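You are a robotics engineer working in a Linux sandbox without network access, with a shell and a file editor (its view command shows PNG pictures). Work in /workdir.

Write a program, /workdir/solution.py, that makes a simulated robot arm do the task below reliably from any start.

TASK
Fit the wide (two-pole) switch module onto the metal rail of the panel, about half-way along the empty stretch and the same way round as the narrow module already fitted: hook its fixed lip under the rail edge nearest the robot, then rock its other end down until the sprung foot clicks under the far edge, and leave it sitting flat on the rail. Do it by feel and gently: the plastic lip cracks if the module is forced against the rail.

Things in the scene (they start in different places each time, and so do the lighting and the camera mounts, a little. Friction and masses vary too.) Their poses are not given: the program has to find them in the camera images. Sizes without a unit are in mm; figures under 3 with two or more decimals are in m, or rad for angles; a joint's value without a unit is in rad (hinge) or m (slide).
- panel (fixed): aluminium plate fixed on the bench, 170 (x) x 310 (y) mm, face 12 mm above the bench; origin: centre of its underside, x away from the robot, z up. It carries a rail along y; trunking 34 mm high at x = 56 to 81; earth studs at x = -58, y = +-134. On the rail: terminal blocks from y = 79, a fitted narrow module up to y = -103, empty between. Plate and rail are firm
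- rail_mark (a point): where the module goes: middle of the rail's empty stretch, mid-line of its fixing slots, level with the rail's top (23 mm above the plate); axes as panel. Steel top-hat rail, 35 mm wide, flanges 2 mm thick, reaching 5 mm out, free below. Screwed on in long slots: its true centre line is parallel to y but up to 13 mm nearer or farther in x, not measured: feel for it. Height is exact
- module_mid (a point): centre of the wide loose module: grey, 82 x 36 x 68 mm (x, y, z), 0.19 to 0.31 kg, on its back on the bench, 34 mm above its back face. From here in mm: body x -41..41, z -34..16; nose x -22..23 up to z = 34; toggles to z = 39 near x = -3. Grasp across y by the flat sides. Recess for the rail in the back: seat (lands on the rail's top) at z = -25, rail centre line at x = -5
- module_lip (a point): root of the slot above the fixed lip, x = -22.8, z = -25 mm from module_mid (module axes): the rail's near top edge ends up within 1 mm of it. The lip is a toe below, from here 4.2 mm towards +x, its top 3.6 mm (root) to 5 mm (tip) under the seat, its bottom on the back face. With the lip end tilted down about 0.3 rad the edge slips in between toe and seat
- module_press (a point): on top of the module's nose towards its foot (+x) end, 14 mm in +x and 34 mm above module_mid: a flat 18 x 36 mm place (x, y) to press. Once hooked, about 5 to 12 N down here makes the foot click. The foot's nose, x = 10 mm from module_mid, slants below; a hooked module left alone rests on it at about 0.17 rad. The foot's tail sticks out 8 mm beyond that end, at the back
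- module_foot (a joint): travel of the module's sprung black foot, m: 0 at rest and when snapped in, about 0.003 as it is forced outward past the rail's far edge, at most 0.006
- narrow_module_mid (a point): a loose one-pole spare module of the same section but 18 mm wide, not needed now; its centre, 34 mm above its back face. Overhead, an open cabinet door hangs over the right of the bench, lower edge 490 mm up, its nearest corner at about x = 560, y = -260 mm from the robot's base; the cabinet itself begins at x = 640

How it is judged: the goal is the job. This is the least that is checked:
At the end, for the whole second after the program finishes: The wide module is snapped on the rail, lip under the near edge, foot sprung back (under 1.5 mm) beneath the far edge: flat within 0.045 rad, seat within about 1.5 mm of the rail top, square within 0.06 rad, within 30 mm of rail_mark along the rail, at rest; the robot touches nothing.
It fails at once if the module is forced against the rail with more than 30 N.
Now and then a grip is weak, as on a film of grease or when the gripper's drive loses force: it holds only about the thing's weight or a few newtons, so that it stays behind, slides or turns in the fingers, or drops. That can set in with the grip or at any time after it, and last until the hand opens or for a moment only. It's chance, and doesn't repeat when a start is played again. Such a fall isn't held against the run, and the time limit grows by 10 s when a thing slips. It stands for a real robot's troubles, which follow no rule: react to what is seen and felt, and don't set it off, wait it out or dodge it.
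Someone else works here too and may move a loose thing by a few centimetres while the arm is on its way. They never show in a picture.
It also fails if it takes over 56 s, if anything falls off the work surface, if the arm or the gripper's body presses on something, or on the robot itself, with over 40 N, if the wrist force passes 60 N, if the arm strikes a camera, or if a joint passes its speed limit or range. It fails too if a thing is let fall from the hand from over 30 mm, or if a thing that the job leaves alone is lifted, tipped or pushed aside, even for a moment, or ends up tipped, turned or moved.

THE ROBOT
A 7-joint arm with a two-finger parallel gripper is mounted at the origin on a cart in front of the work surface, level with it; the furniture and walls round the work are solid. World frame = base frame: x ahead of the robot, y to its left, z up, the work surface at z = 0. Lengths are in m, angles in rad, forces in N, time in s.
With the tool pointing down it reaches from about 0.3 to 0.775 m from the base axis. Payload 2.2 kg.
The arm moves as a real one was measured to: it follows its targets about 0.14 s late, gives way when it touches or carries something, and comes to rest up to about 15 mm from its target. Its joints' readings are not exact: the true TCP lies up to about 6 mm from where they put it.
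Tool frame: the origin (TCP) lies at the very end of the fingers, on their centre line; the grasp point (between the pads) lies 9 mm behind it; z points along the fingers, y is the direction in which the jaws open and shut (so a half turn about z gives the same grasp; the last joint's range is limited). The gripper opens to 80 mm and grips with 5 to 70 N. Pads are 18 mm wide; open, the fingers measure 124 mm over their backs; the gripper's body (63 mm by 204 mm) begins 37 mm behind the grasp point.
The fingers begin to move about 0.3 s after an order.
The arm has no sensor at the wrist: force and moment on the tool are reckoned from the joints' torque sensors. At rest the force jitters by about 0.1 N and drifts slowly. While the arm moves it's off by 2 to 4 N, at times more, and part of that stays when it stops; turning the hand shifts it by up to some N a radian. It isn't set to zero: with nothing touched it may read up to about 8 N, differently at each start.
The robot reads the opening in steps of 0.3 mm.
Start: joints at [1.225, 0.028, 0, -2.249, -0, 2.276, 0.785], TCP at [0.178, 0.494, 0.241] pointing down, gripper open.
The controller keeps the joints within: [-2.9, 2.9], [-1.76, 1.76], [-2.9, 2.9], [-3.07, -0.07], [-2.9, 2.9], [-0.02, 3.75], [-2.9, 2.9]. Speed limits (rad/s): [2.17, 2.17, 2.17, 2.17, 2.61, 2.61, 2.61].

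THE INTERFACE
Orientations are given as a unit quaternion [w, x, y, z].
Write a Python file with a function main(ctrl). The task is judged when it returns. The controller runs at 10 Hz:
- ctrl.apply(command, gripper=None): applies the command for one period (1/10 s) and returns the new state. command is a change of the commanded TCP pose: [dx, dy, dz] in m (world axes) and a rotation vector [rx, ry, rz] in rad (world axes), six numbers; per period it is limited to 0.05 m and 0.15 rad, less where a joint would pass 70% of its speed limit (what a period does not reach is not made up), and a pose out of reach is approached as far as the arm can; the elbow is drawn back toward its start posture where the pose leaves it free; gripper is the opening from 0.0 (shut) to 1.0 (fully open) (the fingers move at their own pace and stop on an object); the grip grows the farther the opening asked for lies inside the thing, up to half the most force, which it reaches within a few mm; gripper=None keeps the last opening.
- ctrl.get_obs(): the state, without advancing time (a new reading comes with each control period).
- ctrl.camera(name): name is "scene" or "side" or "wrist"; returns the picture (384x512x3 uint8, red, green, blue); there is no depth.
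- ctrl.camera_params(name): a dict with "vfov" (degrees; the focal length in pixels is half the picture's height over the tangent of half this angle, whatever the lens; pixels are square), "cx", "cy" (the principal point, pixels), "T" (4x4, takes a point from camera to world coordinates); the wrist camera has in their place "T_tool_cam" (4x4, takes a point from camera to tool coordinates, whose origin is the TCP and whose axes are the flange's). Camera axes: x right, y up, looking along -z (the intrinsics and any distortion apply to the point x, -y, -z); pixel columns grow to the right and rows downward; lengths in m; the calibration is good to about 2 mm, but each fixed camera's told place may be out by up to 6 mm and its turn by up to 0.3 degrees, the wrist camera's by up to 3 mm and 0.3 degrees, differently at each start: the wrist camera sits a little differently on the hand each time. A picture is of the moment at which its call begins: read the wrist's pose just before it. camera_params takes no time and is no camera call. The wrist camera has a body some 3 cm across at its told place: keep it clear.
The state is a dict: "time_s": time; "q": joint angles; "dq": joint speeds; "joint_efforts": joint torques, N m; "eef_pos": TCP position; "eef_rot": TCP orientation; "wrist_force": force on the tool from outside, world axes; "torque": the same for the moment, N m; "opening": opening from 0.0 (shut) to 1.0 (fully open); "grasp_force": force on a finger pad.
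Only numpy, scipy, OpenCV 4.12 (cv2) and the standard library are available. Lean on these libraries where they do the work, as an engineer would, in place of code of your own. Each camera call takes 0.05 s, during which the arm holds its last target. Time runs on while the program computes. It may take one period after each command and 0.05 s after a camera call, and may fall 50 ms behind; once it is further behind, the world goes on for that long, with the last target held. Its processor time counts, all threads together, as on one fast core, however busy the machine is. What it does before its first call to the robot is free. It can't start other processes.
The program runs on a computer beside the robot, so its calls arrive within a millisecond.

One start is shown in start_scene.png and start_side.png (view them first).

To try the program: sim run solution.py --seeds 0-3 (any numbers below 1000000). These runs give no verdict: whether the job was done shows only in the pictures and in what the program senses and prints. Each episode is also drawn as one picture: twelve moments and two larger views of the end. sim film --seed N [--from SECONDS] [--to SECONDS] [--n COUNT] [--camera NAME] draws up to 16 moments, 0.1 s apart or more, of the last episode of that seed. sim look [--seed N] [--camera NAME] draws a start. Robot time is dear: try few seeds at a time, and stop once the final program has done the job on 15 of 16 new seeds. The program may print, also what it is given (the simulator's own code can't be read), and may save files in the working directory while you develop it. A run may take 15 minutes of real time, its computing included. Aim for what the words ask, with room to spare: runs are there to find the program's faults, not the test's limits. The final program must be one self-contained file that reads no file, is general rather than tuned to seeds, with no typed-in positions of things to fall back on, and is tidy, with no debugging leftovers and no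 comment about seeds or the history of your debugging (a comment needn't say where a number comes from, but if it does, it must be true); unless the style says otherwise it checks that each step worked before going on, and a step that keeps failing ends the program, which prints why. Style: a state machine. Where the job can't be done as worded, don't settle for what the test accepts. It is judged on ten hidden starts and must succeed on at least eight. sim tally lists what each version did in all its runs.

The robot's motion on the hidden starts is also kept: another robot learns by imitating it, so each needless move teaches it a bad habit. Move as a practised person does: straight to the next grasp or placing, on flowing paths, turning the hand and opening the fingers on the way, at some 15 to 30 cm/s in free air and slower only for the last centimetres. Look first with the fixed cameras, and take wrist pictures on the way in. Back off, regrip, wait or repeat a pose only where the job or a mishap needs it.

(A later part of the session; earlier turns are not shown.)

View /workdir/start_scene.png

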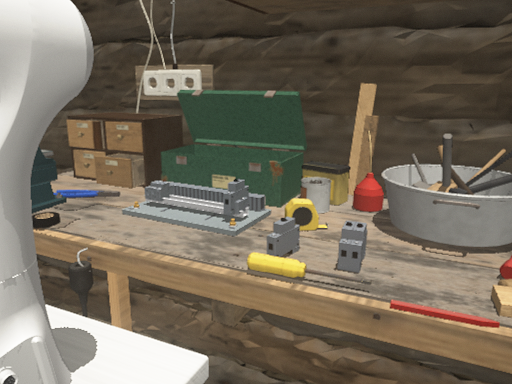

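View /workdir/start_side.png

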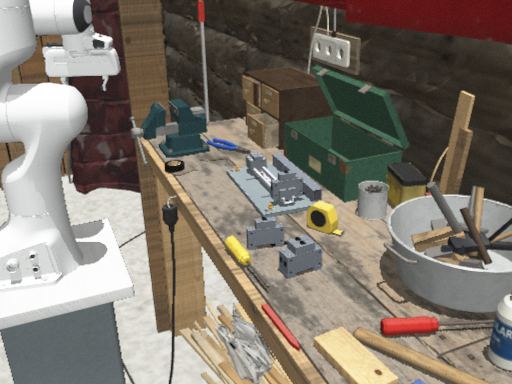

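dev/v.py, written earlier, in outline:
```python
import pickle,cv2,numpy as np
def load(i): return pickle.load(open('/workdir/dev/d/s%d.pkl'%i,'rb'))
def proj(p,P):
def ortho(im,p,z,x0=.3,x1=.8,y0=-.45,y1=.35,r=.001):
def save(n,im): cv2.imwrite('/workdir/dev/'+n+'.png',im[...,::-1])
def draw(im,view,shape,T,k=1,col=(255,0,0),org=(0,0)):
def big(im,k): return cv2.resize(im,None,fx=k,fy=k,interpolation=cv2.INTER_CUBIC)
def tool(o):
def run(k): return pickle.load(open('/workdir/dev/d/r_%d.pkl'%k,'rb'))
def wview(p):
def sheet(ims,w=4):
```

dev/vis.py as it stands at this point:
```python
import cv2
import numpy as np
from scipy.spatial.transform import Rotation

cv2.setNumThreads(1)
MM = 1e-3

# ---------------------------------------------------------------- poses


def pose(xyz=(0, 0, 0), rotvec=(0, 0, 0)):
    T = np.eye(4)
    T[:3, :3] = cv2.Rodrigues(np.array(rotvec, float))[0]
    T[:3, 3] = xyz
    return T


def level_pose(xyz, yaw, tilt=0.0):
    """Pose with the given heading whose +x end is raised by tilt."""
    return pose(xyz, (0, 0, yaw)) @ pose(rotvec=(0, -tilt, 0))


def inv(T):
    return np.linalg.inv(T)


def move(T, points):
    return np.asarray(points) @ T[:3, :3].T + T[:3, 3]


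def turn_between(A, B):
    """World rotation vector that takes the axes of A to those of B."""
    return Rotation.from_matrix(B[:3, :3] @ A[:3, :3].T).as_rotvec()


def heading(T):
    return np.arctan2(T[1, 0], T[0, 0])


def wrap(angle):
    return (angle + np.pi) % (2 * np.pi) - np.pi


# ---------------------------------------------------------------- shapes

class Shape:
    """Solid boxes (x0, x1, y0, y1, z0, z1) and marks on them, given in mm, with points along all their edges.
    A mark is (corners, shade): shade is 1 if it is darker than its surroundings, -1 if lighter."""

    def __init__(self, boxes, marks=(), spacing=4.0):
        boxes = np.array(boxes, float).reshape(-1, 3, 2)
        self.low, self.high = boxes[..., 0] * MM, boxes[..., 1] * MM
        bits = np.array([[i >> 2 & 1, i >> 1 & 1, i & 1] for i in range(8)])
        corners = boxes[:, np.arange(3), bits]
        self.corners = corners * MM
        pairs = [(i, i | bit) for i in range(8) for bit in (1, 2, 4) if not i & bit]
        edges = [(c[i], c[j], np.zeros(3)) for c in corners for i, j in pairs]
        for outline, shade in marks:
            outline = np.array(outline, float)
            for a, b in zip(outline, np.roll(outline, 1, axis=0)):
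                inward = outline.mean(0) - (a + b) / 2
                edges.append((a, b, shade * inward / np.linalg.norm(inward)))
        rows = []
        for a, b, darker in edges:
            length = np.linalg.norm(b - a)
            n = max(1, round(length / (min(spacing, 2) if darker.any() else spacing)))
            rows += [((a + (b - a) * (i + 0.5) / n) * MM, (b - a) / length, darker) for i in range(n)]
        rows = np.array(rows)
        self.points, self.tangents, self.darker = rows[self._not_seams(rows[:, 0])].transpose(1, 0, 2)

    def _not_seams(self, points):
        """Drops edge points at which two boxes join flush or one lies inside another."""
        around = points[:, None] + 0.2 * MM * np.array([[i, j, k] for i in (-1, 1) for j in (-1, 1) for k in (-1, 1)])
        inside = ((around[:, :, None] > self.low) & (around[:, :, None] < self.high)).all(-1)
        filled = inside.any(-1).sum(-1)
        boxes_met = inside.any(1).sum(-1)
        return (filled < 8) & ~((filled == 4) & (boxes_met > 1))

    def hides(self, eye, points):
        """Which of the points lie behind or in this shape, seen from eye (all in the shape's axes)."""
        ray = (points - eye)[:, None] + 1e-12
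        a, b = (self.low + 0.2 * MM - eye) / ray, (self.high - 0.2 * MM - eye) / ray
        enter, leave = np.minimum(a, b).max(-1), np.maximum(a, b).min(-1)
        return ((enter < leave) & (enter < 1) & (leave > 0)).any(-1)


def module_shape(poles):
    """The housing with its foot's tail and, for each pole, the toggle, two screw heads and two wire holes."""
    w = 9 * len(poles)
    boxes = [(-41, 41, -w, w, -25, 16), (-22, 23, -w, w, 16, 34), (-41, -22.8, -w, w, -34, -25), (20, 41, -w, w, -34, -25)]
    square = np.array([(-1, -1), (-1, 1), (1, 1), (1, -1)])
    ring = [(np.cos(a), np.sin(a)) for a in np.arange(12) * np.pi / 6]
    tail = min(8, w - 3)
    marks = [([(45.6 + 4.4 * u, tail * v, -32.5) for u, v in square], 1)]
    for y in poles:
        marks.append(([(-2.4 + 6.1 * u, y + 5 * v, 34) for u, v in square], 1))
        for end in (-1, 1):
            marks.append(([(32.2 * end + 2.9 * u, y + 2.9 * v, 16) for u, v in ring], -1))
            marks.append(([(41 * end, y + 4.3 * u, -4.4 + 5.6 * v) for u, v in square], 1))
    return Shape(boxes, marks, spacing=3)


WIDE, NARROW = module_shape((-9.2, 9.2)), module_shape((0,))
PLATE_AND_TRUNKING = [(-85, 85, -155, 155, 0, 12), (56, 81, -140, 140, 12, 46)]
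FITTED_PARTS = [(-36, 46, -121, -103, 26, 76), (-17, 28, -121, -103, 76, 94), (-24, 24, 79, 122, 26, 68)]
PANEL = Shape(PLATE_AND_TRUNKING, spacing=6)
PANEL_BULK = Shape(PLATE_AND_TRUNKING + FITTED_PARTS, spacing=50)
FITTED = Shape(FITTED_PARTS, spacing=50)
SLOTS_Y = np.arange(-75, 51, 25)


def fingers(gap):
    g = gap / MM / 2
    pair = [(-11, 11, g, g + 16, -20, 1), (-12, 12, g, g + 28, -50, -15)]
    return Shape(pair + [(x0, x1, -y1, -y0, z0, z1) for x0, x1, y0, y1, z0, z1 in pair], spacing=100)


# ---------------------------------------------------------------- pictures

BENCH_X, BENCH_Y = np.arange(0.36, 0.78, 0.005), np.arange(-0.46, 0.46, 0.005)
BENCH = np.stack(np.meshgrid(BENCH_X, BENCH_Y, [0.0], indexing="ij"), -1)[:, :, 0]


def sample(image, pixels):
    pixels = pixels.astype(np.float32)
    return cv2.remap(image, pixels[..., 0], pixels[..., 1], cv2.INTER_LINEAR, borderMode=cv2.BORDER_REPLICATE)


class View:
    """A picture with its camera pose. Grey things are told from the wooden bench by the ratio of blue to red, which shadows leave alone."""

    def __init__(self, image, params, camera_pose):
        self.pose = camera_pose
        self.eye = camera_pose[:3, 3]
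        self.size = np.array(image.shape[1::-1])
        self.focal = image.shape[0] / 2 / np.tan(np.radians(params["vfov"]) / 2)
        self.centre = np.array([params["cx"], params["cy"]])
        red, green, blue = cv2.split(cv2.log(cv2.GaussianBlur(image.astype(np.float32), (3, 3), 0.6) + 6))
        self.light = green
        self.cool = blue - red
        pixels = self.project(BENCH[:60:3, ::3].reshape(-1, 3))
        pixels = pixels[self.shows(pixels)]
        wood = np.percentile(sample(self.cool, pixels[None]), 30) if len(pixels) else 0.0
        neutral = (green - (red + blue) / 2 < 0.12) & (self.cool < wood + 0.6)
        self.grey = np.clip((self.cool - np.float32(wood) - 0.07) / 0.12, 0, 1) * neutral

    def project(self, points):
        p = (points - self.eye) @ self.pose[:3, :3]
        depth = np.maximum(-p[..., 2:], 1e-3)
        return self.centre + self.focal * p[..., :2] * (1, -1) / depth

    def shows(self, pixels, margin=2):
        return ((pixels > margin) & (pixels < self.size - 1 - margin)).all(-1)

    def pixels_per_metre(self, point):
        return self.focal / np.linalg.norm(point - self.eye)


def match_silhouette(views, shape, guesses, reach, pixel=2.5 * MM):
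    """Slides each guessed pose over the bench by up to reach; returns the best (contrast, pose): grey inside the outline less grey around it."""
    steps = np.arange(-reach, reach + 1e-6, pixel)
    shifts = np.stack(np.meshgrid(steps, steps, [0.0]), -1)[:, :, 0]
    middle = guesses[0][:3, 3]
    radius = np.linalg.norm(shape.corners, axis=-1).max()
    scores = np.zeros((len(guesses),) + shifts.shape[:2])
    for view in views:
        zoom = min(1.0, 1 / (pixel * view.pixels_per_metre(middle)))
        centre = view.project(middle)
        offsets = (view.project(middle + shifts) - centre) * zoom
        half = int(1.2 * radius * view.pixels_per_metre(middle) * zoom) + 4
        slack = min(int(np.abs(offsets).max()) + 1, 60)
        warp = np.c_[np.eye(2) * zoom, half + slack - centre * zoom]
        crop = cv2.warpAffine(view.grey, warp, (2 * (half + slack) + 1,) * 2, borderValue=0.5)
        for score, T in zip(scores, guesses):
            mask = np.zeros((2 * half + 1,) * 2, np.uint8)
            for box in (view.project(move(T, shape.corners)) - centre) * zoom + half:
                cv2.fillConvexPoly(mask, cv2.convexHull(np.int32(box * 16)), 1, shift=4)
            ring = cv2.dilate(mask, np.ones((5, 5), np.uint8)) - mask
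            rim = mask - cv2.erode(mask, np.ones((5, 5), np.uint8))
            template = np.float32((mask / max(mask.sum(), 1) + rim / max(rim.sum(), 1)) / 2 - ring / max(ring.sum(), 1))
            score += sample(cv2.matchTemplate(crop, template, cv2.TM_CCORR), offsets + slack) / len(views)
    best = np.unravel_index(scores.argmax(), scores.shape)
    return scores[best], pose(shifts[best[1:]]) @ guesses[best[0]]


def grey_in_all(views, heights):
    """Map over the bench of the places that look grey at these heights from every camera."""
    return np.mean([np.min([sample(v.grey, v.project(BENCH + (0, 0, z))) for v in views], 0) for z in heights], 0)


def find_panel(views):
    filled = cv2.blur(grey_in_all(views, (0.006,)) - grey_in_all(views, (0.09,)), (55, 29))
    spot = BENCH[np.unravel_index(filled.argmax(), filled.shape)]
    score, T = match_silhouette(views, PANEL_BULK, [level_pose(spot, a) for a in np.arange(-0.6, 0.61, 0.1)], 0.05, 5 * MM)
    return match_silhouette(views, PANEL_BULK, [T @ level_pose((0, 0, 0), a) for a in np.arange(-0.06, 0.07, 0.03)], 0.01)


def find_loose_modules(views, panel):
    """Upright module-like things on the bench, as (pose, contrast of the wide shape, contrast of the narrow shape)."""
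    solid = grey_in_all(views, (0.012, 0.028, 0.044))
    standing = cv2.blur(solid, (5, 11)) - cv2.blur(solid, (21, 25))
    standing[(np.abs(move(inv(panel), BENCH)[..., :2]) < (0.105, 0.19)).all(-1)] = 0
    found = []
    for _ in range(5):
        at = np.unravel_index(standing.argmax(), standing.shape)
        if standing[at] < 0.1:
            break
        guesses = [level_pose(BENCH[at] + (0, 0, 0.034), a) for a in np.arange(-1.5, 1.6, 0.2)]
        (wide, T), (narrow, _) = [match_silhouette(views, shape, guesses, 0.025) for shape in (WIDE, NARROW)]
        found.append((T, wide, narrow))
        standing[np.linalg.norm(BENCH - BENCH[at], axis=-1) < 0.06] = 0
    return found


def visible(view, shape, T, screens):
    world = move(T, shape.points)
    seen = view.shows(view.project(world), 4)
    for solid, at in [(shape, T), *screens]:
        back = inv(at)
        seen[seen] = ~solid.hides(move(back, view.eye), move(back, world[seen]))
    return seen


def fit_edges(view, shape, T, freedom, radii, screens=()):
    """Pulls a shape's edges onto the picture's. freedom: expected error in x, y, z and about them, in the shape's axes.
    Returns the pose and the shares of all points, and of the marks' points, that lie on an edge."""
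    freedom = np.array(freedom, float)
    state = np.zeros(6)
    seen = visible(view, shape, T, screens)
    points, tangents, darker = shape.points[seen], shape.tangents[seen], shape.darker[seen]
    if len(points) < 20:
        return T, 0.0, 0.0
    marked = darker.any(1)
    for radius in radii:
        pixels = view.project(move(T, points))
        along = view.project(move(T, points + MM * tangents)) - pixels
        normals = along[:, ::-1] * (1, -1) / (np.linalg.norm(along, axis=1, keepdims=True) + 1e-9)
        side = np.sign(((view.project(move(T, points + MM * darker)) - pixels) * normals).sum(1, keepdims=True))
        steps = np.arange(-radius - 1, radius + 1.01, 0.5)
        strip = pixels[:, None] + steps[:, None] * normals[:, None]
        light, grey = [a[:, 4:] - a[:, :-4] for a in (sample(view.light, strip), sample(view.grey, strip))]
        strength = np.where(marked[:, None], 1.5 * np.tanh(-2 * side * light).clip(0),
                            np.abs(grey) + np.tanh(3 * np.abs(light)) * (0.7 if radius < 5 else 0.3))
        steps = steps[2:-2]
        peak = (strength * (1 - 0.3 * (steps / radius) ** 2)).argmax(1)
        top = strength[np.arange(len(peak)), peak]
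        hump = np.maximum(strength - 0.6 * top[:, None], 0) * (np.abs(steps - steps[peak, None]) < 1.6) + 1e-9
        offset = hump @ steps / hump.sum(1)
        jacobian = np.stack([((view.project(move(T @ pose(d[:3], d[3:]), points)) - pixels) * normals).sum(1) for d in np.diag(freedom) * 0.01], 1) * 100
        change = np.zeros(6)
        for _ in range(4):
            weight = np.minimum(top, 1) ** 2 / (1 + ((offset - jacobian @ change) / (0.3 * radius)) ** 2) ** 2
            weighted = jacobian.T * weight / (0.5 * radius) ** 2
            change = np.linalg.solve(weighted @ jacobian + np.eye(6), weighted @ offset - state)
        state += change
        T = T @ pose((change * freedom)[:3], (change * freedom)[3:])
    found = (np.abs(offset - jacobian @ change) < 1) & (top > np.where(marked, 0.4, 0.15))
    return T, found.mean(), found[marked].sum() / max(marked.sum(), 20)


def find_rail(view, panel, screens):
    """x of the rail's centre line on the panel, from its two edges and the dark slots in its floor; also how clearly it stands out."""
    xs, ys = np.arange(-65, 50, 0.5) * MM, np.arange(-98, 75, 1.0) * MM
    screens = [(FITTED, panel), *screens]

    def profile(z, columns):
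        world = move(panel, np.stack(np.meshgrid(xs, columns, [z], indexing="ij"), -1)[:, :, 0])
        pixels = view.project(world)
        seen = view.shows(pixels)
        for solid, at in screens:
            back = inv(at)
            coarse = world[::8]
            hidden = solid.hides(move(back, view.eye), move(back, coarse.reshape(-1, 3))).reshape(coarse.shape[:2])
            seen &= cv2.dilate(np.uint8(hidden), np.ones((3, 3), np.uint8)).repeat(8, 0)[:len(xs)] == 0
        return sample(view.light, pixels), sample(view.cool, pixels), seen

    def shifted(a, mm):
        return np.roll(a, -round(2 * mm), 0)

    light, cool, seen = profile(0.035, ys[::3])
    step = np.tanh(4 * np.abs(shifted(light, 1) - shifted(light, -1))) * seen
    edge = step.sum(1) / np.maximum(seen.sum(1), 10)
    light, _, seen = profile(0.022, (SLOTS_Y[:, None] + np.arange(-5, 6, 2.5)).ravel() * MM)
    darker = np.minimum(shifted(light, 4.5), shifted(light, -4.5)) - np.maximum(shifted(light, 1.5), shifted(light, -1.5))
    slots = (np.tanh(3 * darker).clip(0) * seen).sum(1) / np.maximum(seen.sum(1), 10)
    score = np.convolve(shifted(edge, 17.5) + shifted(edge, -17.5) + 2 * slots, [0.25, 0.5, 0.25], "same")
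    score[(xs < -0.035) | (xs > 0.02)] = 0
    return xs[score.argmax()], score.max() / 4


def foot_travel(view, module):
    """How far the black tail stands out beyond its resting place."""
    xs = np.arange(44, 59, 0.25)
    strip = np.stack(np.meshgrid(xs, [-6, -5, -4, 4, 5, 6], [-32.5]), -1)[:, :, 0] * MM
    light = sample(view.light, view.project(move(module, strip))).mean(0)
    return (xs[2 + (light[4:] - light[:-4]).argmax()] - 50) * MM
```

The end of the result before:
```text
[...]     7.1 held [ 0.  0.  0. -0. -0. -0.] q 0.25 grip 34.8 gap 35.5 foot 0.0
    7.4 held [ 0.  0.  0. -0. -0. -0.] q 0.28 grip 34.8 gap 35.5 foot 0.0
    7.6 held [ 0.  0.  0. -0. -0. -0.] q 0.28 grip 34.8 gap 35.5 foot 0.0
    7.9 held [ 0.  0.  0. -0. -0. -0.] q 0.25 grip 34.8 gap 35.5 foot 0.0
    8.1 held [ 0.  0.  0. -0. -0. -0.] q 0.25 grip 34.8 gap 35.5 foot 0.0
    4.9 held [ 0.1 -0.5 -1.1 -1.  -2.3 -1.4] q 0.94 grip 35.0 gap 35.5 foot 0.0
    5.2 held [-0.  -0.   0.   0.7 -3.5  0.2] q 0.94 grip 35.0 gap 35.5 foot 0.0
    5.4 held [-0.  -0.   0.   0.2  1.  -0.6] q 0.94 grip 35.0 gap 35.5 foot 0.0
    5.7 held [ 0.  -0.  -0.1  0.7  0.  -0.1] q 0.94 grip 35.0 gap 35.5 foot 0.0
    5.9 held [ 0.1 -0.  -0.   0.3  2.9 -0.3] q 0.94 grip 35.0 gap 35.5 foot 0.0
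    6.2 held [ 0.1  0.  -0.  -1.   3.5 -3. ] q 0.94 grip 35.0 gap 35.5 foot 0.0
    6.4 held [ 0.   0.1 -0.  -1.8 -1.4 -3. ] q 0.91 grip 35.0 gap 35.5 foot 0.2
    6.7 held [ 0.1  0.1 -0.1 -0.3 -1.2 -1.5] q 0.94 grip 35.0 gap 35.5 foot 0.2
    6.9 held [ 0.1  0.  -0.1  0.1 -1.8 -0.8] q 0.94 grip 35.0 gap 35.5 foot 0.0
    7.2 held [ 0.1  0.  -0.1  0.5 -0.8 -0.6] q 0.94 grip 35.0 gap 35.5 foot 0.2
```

```bash
cd /workdir/dev; cat > t8.py <<'E'
from v import *
from vis import *
log,pics=run(53209199)
ims=[]
for t in (7.9,8.4):
    p=min(pics,key=lambda p:abs(p[1]['time_s']-t)); v=wview(p); P=level_pose((.6059,.2155,-.0038),-.074)
    im=big(p[2][:350],3); draw(im,v,PANEL,P,3); draw(im,v,Shape(FITTED_PARTS,spacing=3),P@pose((-.034,0,0)),3,(0,255,0)); ims.append(im[100:1000])
save('a',np.vstack(ims))
E
python3 t8.py
```

View /workdir/dev/a.png

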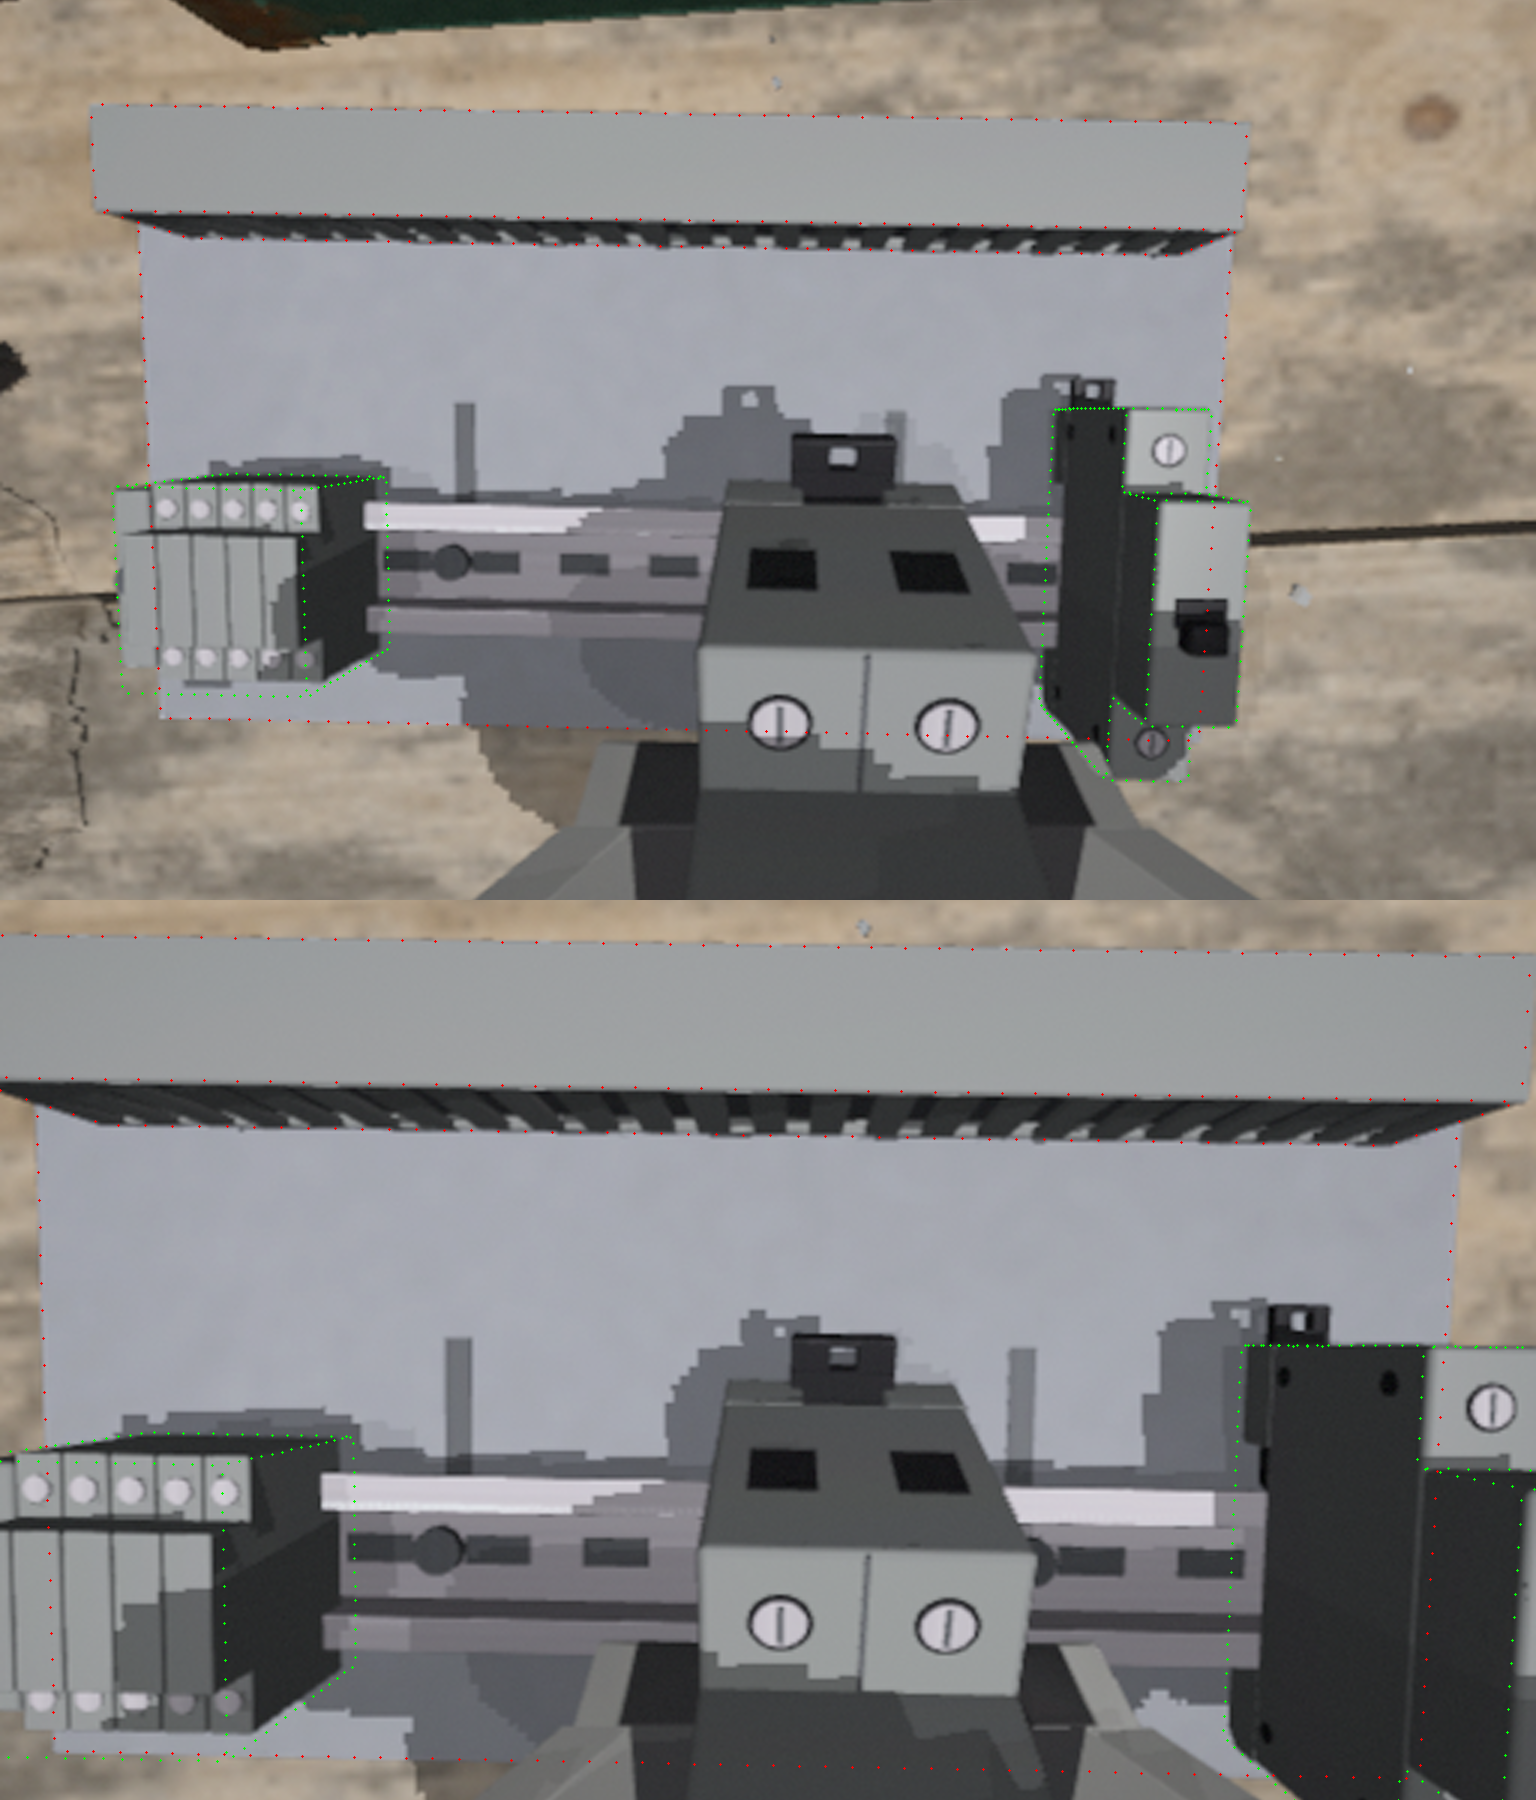

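```bash
cd /workdir/dev; python3 - <<'E'
s=open('vis.py').read()
s=s.replace("(56, 81, -140, 140, 12, 46)","(55.6, 81.4, -140.5, 140.5, 12, 46)")
s=s.replace("FITTED_PARTS = [(-36, 46, -121, -103, 26, 76), (-17, 28, -121, -103, 76, 94), (-24, 24, 79, 122, 26, 68)]",
"FITTED = Shape([(-37, 47, -122, -102, 26, 77), (-18, 29, -122, -102, 76, 97), (-25, 25, 79, 124, 26, 69)], spacing=100)")
s=s.replace("PANEL_BULK = Shape(PLATE_AND_TRUNKING + FITTED_PARTS, spacing=50)\nFITTED = Shape(FITTED_PARTS, spacing=50)\n",
"PANEL_BULK = Shape(PLATE_AND_TRUNKING + [(-55, 25, -121, -103, 12, 80), (-45, 5, 79, 122, 12, 66)], spacing=100)\nRAIL_XS = np.arange(-70, 30, 0.5) * MM     # places across the panel at which the rail is looked for\n")
s=s.replace('''    for y in poles:
        marks.append(([(-2.4''','''    for x, y, z in product((-34.5, 35), (-w, w), (-20, 8)):
        marks.append(([(x + 1.6 * u, y, z + 1.6 * v) for u, v in ring[::2]], 1))
    for y in poles:
        marks.append(([(-2.4''')
s=s.replace("The housing with its foot's tail and,","The housing with its foot's tail and rivets and,")
s=s.replace('''    def shows(self''','''    def at_height(self, pixel, z):
        ray = self.pose[:3, :3] @ np.r_[(pixel - self.centre) * (1, -1) / self.focal, -1]
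        return self.eye + ray * (z - self.eye[2]) / ray[2]

    @cached_property
    def edge_field(self):
        """At each pixel the direction of the edge there, as the cosine and sine of twice its angle."""
        field = 0
        for channel, faint in ((self.light, 0.04), (self.grey, 0.15)):
            x, y = cv2.Sobel(channel, -1, 1, 0, scale=1 / 8), cv2.Sobel(channel, -1, 0, 1, scale=1 / 8)
            size = x * x + y * y + faint ** 2
            field = field + cv2.merge([(x * x - y * y) / size, 2 * x * y / size])
        return field

    def shows(self''')
a=s.index("def find_rail"); b=s.index("def foot_travel")
s=s[:a]+'''def match_edges(view, shape, guesses, reach, pixel=2 * MM):
    """Slides each guessed pose sideways by up to reach to where its edges best meet the picture's; returns (score, pose) for each."""
    middle = np.mean([T[:3, 3] for T in guesses], 0)
    centre, zoom = view.project(middle), 1 / (pixel * view.pixels_per_metre(middle))
    half, slack = round(0.075 / pixel), round(reach / pixel)
    warp = np.c_[np.eye(2) * zoom, half + slack - centre * zoom]
    crop = cv2.warpAffine(cv2.GaussianBlur(view.edge_field, (0, 0), 0.9 / zoom), warp, (2 * (half + slack) + 1,) * 2)
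    matches = []
    for T in guesses:
        seen = ~shape.hides(move(inv(T), view.eye), shape.points)
        pixels = view.project(move(T, shape.points[seen]))
        along = (view.project(move(T, (shape.points + MM * shape.tangents)[seen])) - pixels) @ (1, 1j)
        cells = np.rint((pixels - centre) * zoom + half).astype(int).clip(0, 2 * half)
        template = np.zeros((2 * half + 1,) * 2, np.complex64)
        np.add.at(template, (cells[:, 1], cells[:, 0]), -along ** 2 / (np.abs(along) + 1e-9) / np.abs(along).sum())
        _, score, _, at = cv2.minMaxLoc(cv2.matchTemplate(crop, template[..., None].view(np.float32), cv2.TM_CCORR))
        place = view.at_height(view.project(T[:3, 3]) + (np.array(at) - slack) / zoom, T[2, 3])
        matches.append((score, pose(place - T[:3, 3]) @ T))
    return matches


def best_fit(view, matches, freedom, screens, count):
    """Refines the best matches of the wide module; returns the one that explains most edges as (pose, quality)."""
    starts = [T for _, T in sorted(matches, key=lambda m: -m[0])[:count]]
    return max((fit_edges(view, WIDE, T, freedom, (8, 6, 4, 3, 2, 2), screens) for T in starts), key=lambda fit: fit[1])


def rail_evidence(view, panel, screens):
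    """For each of RAIL_XS, how much it looks like the rail's centre line: an edge on either side and dark slots along the floor."""

    def strip(z, ys):
        world = move(panel, np.stack(np.meshgrid(RAIL_XS, ys * MM, [z], indexing="ij"), -1)[:, :, 0])
        pixels = view.project(world)
        seen = view.shows(pixels)
        for solid, at in screens:
            back, coarse = inv(at), world[::8]
            hidden = solid.hides(move(back, view.eye), move(back, coarse.reshape(-1, 3))).reshape(coarse.shape[:2])
            seen &= cv2.dilate(np.uint8(hidden), np.ones((3, 3), np.uint8)).repeat(8, 0) == 0
        return sample(view.light, pixels), seen / np.maximum(seen.sum(1, keepdims=True), 10)

    def shifted(a, mm):
        return np.roll(a, -round(2 * mm), 0)

    light, weight = strip(RAIL_TOP, np.arange(-90, 70, 3))
    edge = (np.tanh(4 * np.abs(shifted(light, 1) - shifted(light, -1))) * weight).sum(1)
    light, weight = strip(RAIL_FLOOR, (SLOTS_Y[:, None] + np.arange(-5, 6, 2.5)).ravel())
    darker = np.minimum(shifted(light, 4.5), shifted(light, -4.5)) - np.maximum(shifted(light, 1.5), shifted(light, -1.5))
    slots = (np.tanh(3 * darker).clip(0) * weight).sum(1)
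    score = (shifted(edge, 17.5) + shifted(edge, -17.5) + 2 * slots) / 4
    return np.convolve(score, [0.25, 0.5, 0.25], "same") * (np.abs(RAIL_XS + 0.02) < 0.028)


def way_round(view, module):
    """Positive if the module's foot is at the +x end of this pose: the dark toggles lie off centre, towards the lip."""
    spots = np.stack(np.meshgrid([-7, -6, 6, 7], [-11, -9, -7, 7, 9, 11], [34]), -1)[:, :, 0] * MM
    light = sample(view.light, view.project(move(module, spots)))
    return np.median(light[:, 2:]) - np.median(light[:, :2])


'''+s[b:]
s=s.replace("SLOTS_Y = np.arange(-75, 51, 25)","SLOTS_Y = np.arange(-75, 51, 25)\nRAIL_TOP, RAIL_FLOOR = 0.035, 0.022")
s=s.replace("return T, 0.0, 0.0","return T, 0.0")
s=s.replace("return T, found.mean(), found[marked].sum() / max(marked.sum(), 20)","return T, np.average(found, weights=1 + marked)")
s=s.replace("Returns the pose and the shares of all points, and of the marks' points, that lie on an edge.","Returns the pose and the share of its points that lie on an edge.")
open('vis.py','w').write("from functools import cached_property\nfrom itertools import product\n\n"+s)
E
cat > t9.py <<'E'
from v import *
from vis import *
import re,time
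np.set_printoptions(precision=1)
txt=open('o1.txt').read()
ON=(0.01, 0.01, 0.005, 0.003, 0.003, 0.1); IN=(0.005, 0.004, 0.005, 0.02, 0.1, 0.02); ANY=(.01,.01,.01,.2,.2,.2)
for blk in txt.split('seed ')[1:]:
    if 'LOG' not in blk: continue
    log,pics=run(int(re.search(r'LOG (\d+)',blk)[1])); at=lambda t:min(pics[2:],key=lambda p:abs(p[1]['time_s']-t))
    print('seed',blk[:3])
    vs=[wview(p) for p in pics[:2]]; s,P=find_panel(vs); F=find_loose_modules(vs,P)
    F=sorted(F,key=lambda f:-max(f[1:])); F=[F[0]]+[f for f in F if np.linalg.norm(f[0][:3,3]-F[0][0][:3,3])>.05][:1]; N=min(F,key=lambda f:f[1]-f[2])[0]
    rx=-.02; ev=0; out=[]
    for t in re.findall(r'([\d.]+) panel',blk):
        p=at(float(t)); v=wview(p); W=tool(p[1]); sc=[(fingers(p[1]['opening']*.08),W),(FITTED,P@pose((rx,0,0)))]
        if float(t)>5: sc.append((WIDE,W@inv(pose((.008,0,.002),(np.pi,0,0)))))
        T,q=fit_edges(v,PANEL,P,(0.01, 0.02, 0.005, 0.003, 0.003, 0.05),(30,20,14,10,6,3,2),sc); P=T
        e=rail_evidence(v,T,sc); ev=ev+e; rx=RAIL_XS[ev.argmax()]
        out.append('%s q%.2f %.1f(%.2f)'%(T[:3,3]*1e3,q,RAIL_XS[e.argmax()]*1e3,e.max()))
    print('  ',' | '.join(out),'=> %.1f'%(rx*1e3))
    out=[]
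    for t,x,y,z,h in re.findall(r'([\d.]+) module \[ *(\S+) +(\S+) +(\S+) *\] (\S+)',blk):
        p=at(float(t)); v=wview(p); h=float(h); h-=np.pi*(h>2)
        M=level_pose(np.array([x,y,z],float)*MM,h); sc=[(fingers(p[1]['opening']*.08),tool(p[1]))]
        T,q=fit_edges(v,WIDE,M,ON,(8,5,3,2),sc)
        T2,q2=fit_edges(v,WIDE,M@pose(rotvec=(0,0,np.pi)),ON,(8,5,3,2),sc)
        c,T3=match_silhouette([v],WIDE,[N@level_pose((0,0,0),a) for a in np.arange(-.75,.76,.15)],.03); T3,q3=fit_edges(v,WIDE,T3,ON,(8,5,3,2),sc)
        out.append('q%.2f w%.2f/%.2f n%.2f'%(q,way_round(v,T),way_round(v,T2),q3))
    print('  ',' | '.join(out))
    out=[]
    for t in re.findall(r'([\d.]+) held',blk)[::3]:
        p=at(float(t)); v=wview(p); W=tool(p[1]); M=W@inv(pose((.0,0,.006),(np.pi,0,0))); t0=time.process_time()
        g=[M@pose((0,0,dz),(0,a,0)) for a in np.arange(-.45,.46,.15) for dz in (-.016,-.008,0,.008)]
        T,q=best_fit(v,match_edges(v,WIDE,g,.02),IN,[(fingers(.0355),W)],3)
        out.append('%s %.2f q%.2f'%((inv(M)@T)[:3,3]*1e3,turn_between(np.eye(4),inv(M)@T)[1],q))
    print('  ',' | '.join(out),'%.3f'%(time.process_time()-t0))
E
OMP_NUM_THREADS=1 python3 t9.py
```

```text
seed 3: 
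   [575.9 159.8  -1.1] q0.93 -32.5(0.69) | [575.5 159.5  -1.4] q0.92 -33.0(0.50) | [575.1 159.2  -1.4] q0.95 -32.5(0.76) | [573.7 159.8  -1.9] q0.85 -32.5(0.83) | [573.9 159.6  -2.3] q0.87 -33.5(0.61) | [574.2 159.9  -1.9] q0.86 -14.5(0.40) | [574.7 159.5  -3.4] q0.53 -15.5(0.38) | [574.7 158.4  -3.7] q0.60 -34.0(0.71) => -33.0
   q0.72 w1.23/-1.29 n0.38 | q0.68 w0.38/-0.37 n0.38 | q0.73 w1.01/-1.01 n0.33 | q0.79 w1.03/-1.02 n0.27 | q0.78 w0.99/-0.98 n0.27 | q0.82 w1.01/-1.02 n0.12
   [-8.7 -0.5  6.2] 0.01 q0.85 | [-8.6 -0.7  6.3] 0.01 q0.83 | [-8.4 -0.4  6.5] 0.00 q0.76 | [-8.5 -0.6  6.5] 0.01 q0.82 | [-9.2 -0.6  7.1] 0.07 q0.84 | [-9.4 -0.6  7.6] 0.10 q0.85 | [-9.4 -0.6  7.8] 0.10 q0.71 0.055
seed 4: 
   [610.6 187.1  -4.3] q0.96 -19.5(0.73) | [610.1 186.6  -4.6] q0.98 -19.0(0.59) | [609.4 186.4  -4.6] q0.97 -19.5(0.63) | [608.4 186.8  -5.2] q0.95 -19.5(0.73) | [609.2 186.7  -5.1] q0.99 -19.5(0.72) | [609.6 186.6  -5.1] q0.96 -19.5(0.75) | [610.3 186.7  -5.2] q0.83 -20.0(0.68) | [610.  186.4  -4.5] q0.81 -19.5(0.75) | [609.3 186.1  -5.3] q0.88 -19.5(0.67) => -19.5
   q0.73 w0.98/-1.02 n0.78 | q0.75 w0.87/-0.89 n0.52 | q0.76 w0.85/-0.85 n0.29 | q0.83 w0.87/-0.87 n0.35 | q0.78 w0.87/-0.86 n0.62
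   [-9.8 -0.4 -0.5] 0.00 q0.86 | [-9.8 -0.5 -0.7] -0.00 q0.84 | [-9.6 -0.5 -0.1] 0.00 q0.84 | [-9.4 -0.7  0.4] 0.01 q0.78 | [-9.4 -0.7  0.4] 0.01 q0.79 | [-9.5 -0.5  0.4] 0.02 q0.80 | [-9.5 -0.6  0.4] 0.02 q0.83 0.055
seed 5: 
   [607.2 215.4  -3.8] q0.90 -33.5(0.66) | [606.9 215.   -4.1] q0.93 -34.0(0.78) | [606.4 214.7  -4. ] q0.97 -33.5(0.79) | [605.3 215.6  -4.7] q0.83 -33.5(0.85) | [605.7 215.7  -4.2] q0.90 -33.5(0.82) | [605.8 215.6  -4. ] q0.84 -33.5(0.80) | [606.4 216.7  -5.3] q0.57 -34.5(0.82) | [606.5 215.4  -6.1] q0.57 -35.5(0.81) | [605.8 215.5  -5.1] q0.72 -34.5(0.57) => -34.0
   q0.69 w1.32/-1.39 n0.42 | q0.70 w1.60/-1.62 n0.38 | q0.78 w1.13/-1.10 n0.16 | q0.85 w1.14/-1.13 n0.12 | q0.81 w1.20/-1.30 n0.42
   [-7.4 -1.6 -1.7] -0.16 q0.30 | [-9.3 -1.   4.1] -0.00 q0.83 | [-8.9 -1.1  4.8] 0.00 q0.81 | [-9.1 -1.2  4.5] 0.00 q0.82 | [-8.9 -1.3  5.3] 0.01 q0.81 | [-9.1 -1.3  3.9] -0.01 q0.73 | [-12.7  -1.8  -2.5] -0.18 q0.24 0.057
seed 6: 
   [594.3 169.5   0.4] q0.95 -9.5(0.86) | [593.8 169.    0. ] q0.95 -9.5(0.84) | [593.3 168.8   0. ] q0.97 -9.5(0.82) | [591.4 169.1  -0.7] q0.99 -9.5(0.80) | [591.7 169.   -0.6] q0.99 -9.5(0.79) | [592.1 168.8  -1.3] q0.70 -10.0(0.77) | [592.4 170.9  -2.8] q0.69 -10.5(0.83) => -9.5
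   q0.82 w1.59/-1.57 n0.36 | q0.81 w1.35/-1.42 n0.34 | q0.81 w1.59/-1.61 n0.44 | q0.78 w1.72/-1.72 n0.07 | q0.80 w1.31/-1.30 n0.08 | q0.79 w1.49/-1.55 n0.27
   [-8.2 -1.3  3.8] 0.01 q0.84 | [-8.  -1.3  4.1] 0.01 q0.84 | [-8.  -1.4  4.1] 0.01 q0.84 | [-8.  -1.5  4.4] 0.01 q0.83 | [-8.1 -1.5  4.4] 0.02 q0.83 0.056
seed 7: 
   [597.4 226.6  -0.8] q0.97 -27.5(0.82) | [597.2 226.   -1.7] q0.92 -27.5(0.77) | [596.6 225.7  -1.9] q0.94 -27.5(0.82) | [595.3 226.3  -2.5] q0.96 -27.5(0.75) | [595.7 226.2  -2.4] q0.92 -27.5(0.81) | [596.  226.2  -2.5] q0.87 -28.0(0.76) | [596.6 227.5  -3.6] q0.62 -28.5(0.91) | [597.8 225.6  -2. ] q0.47 -28.5(0.54) => -27.5
   q0.77 w1.21/-1.24 n0.00 | q0.78 w1.32/-1.32 n0.70 | q0.78 w1.34/-1.35 n0.18 | q0.87 w1.02/-1.02 n0.59 | q0.79 w1.01/-1.01 n0.35
   [-10.1   0.4   2.2] 0.00 q0.85 | [-9.4  0.6  0.8] -0.03 q0.84 | [-9.2  0.4  0.9] -0.03 q0.82 | [-9.3  0.4  1.1] -0.03 q0.83 | [-9.2  0.5  1. ] -0.03 q0.84 | [-9.3  0.4  1.1] -0.02 q0.82 | [-9.3  0.4  1.3] -0.02 q0.81 0.054
seed 8: 
   [586.1 233.7  -0.5] q0.97 -12.5(0.88) | [585.5 233.3  -1.6] q0.96 -12.5(0.82) | [585.  232.8  -1.8] q0.94 -12.5(0.86) | [583.9 235.9  -3.2] q0.95 -13.0(0.82) | [583.8 235.7  -3.4] q0.95 -12.5(0.89) | [584.  237.2  -5.3] q0.71 -14.0(0.82) | [584.1 237.   -5.3] q0.68 -14.0(0.57) | [582.6 237.8  -6.3] q0.40 -14.0(0.67) => -13.0
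   q0.69 w1.24/-1.32 n0.42 | q0.74 w1.24/-1.26 n0.31 | q0.73 w1.23/-1.25 n0.29 | q0.85 w1.25/-1.25 n0.20 | q0.80 w1.21/-1.21 n0.13 | q0.85 w1.32/-1.36 n0.45
   [-8.1  0.8  7.6] 0.01 q0.85 | [-8.1  0.8  7.7] 0.00 q0.86 | [-7.9  0.8  7.8] 0.00 q0.85 | [-8.1  0.8  7.6] 0.00 q0.82 | [-8.   0.8  7.9] 0.01 q0.83 | [-8.   0.8  8. ] 0.02 q0.81 | [-7.9  0.8  7. ] -0.01 q0.77 0.052
seed 9: 
   [609.2 162.6  -0.2] q0.84 -16.0(0.83) | [608.6 161.7  -1.1] q0.95 -16.5(0.82) | [607.7 161.   -1. ] q0.94 -16.5(0.81) | [607.1 165.   -2.5] q0.79 -16.5(0.79) | [607.5 165.3  -3.5] q0.83 -17.0(0.78) | [607.3 164.9  -3.2] q0.72 -17.0(0.79) | [607.2 164.   -2.7] q0.72 -17.0(0.80) => -16.5
   q0.62 w1.03/-1.05 n0.44 | q0.65 w0.91/-0.96 n0.32 | q0.65 w0.89/-0.87 n0.23 | q0.68 w0.95/-0.94 n0.26 | q0.73 w0.85/-0.88 n0.50 | q0.64 w0.91/-0.94 n0.46
   [-17.2 -19.8   3.5] 0.01 q0.12 | [  7.  -14.9   0. ] 0.34 q0.12 | [  5.4 -18.8  -8.9] 0.18 q0.15 | [ -0.1 -19.3 -10.7] 0.29 q0.16 | [-11.6 -20.6 -13. ] -0.43 q0.20 0.056
seed 10:
   [608.6 158.2  -3.4] q0.98 -21.5(0.73) | [608.4 157.9  -3.8] q0.90 -22.0(0.57) | [608.1 157.9  -3.6] q0.98 -22.0(0.78) | [607.3 158.6  -4.4] q0.89 -21.5(0.81) | [607.8 158.6  -4.6] q0.89 -22.0(0.79) | [608.1 158.7  -4.8] q0.84 -22.0(0.80) | [608.7 158.7  -6.9] q0.60 -23.0(0.83) => -22.0
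   q0.77 w1.19/-1.25 n0.75 | q0.78 w0.77/-0.89 n0.62 | q0.85 w1.19/-1.19 n0.55 | q0.84 w1.20/-1.20 n0.19 | q0.76 w1.12/-1.13 n0.13
   [-9.   1.3  0.5] 0.00 q0.86 | [-9.2  1.4 -0.1] 0.00 q0.86 | [-8.9  1.2  0.6] 0.01 q0.84 | [-8.9  1.3  0.6] 0.01 q0.82 0.054
```

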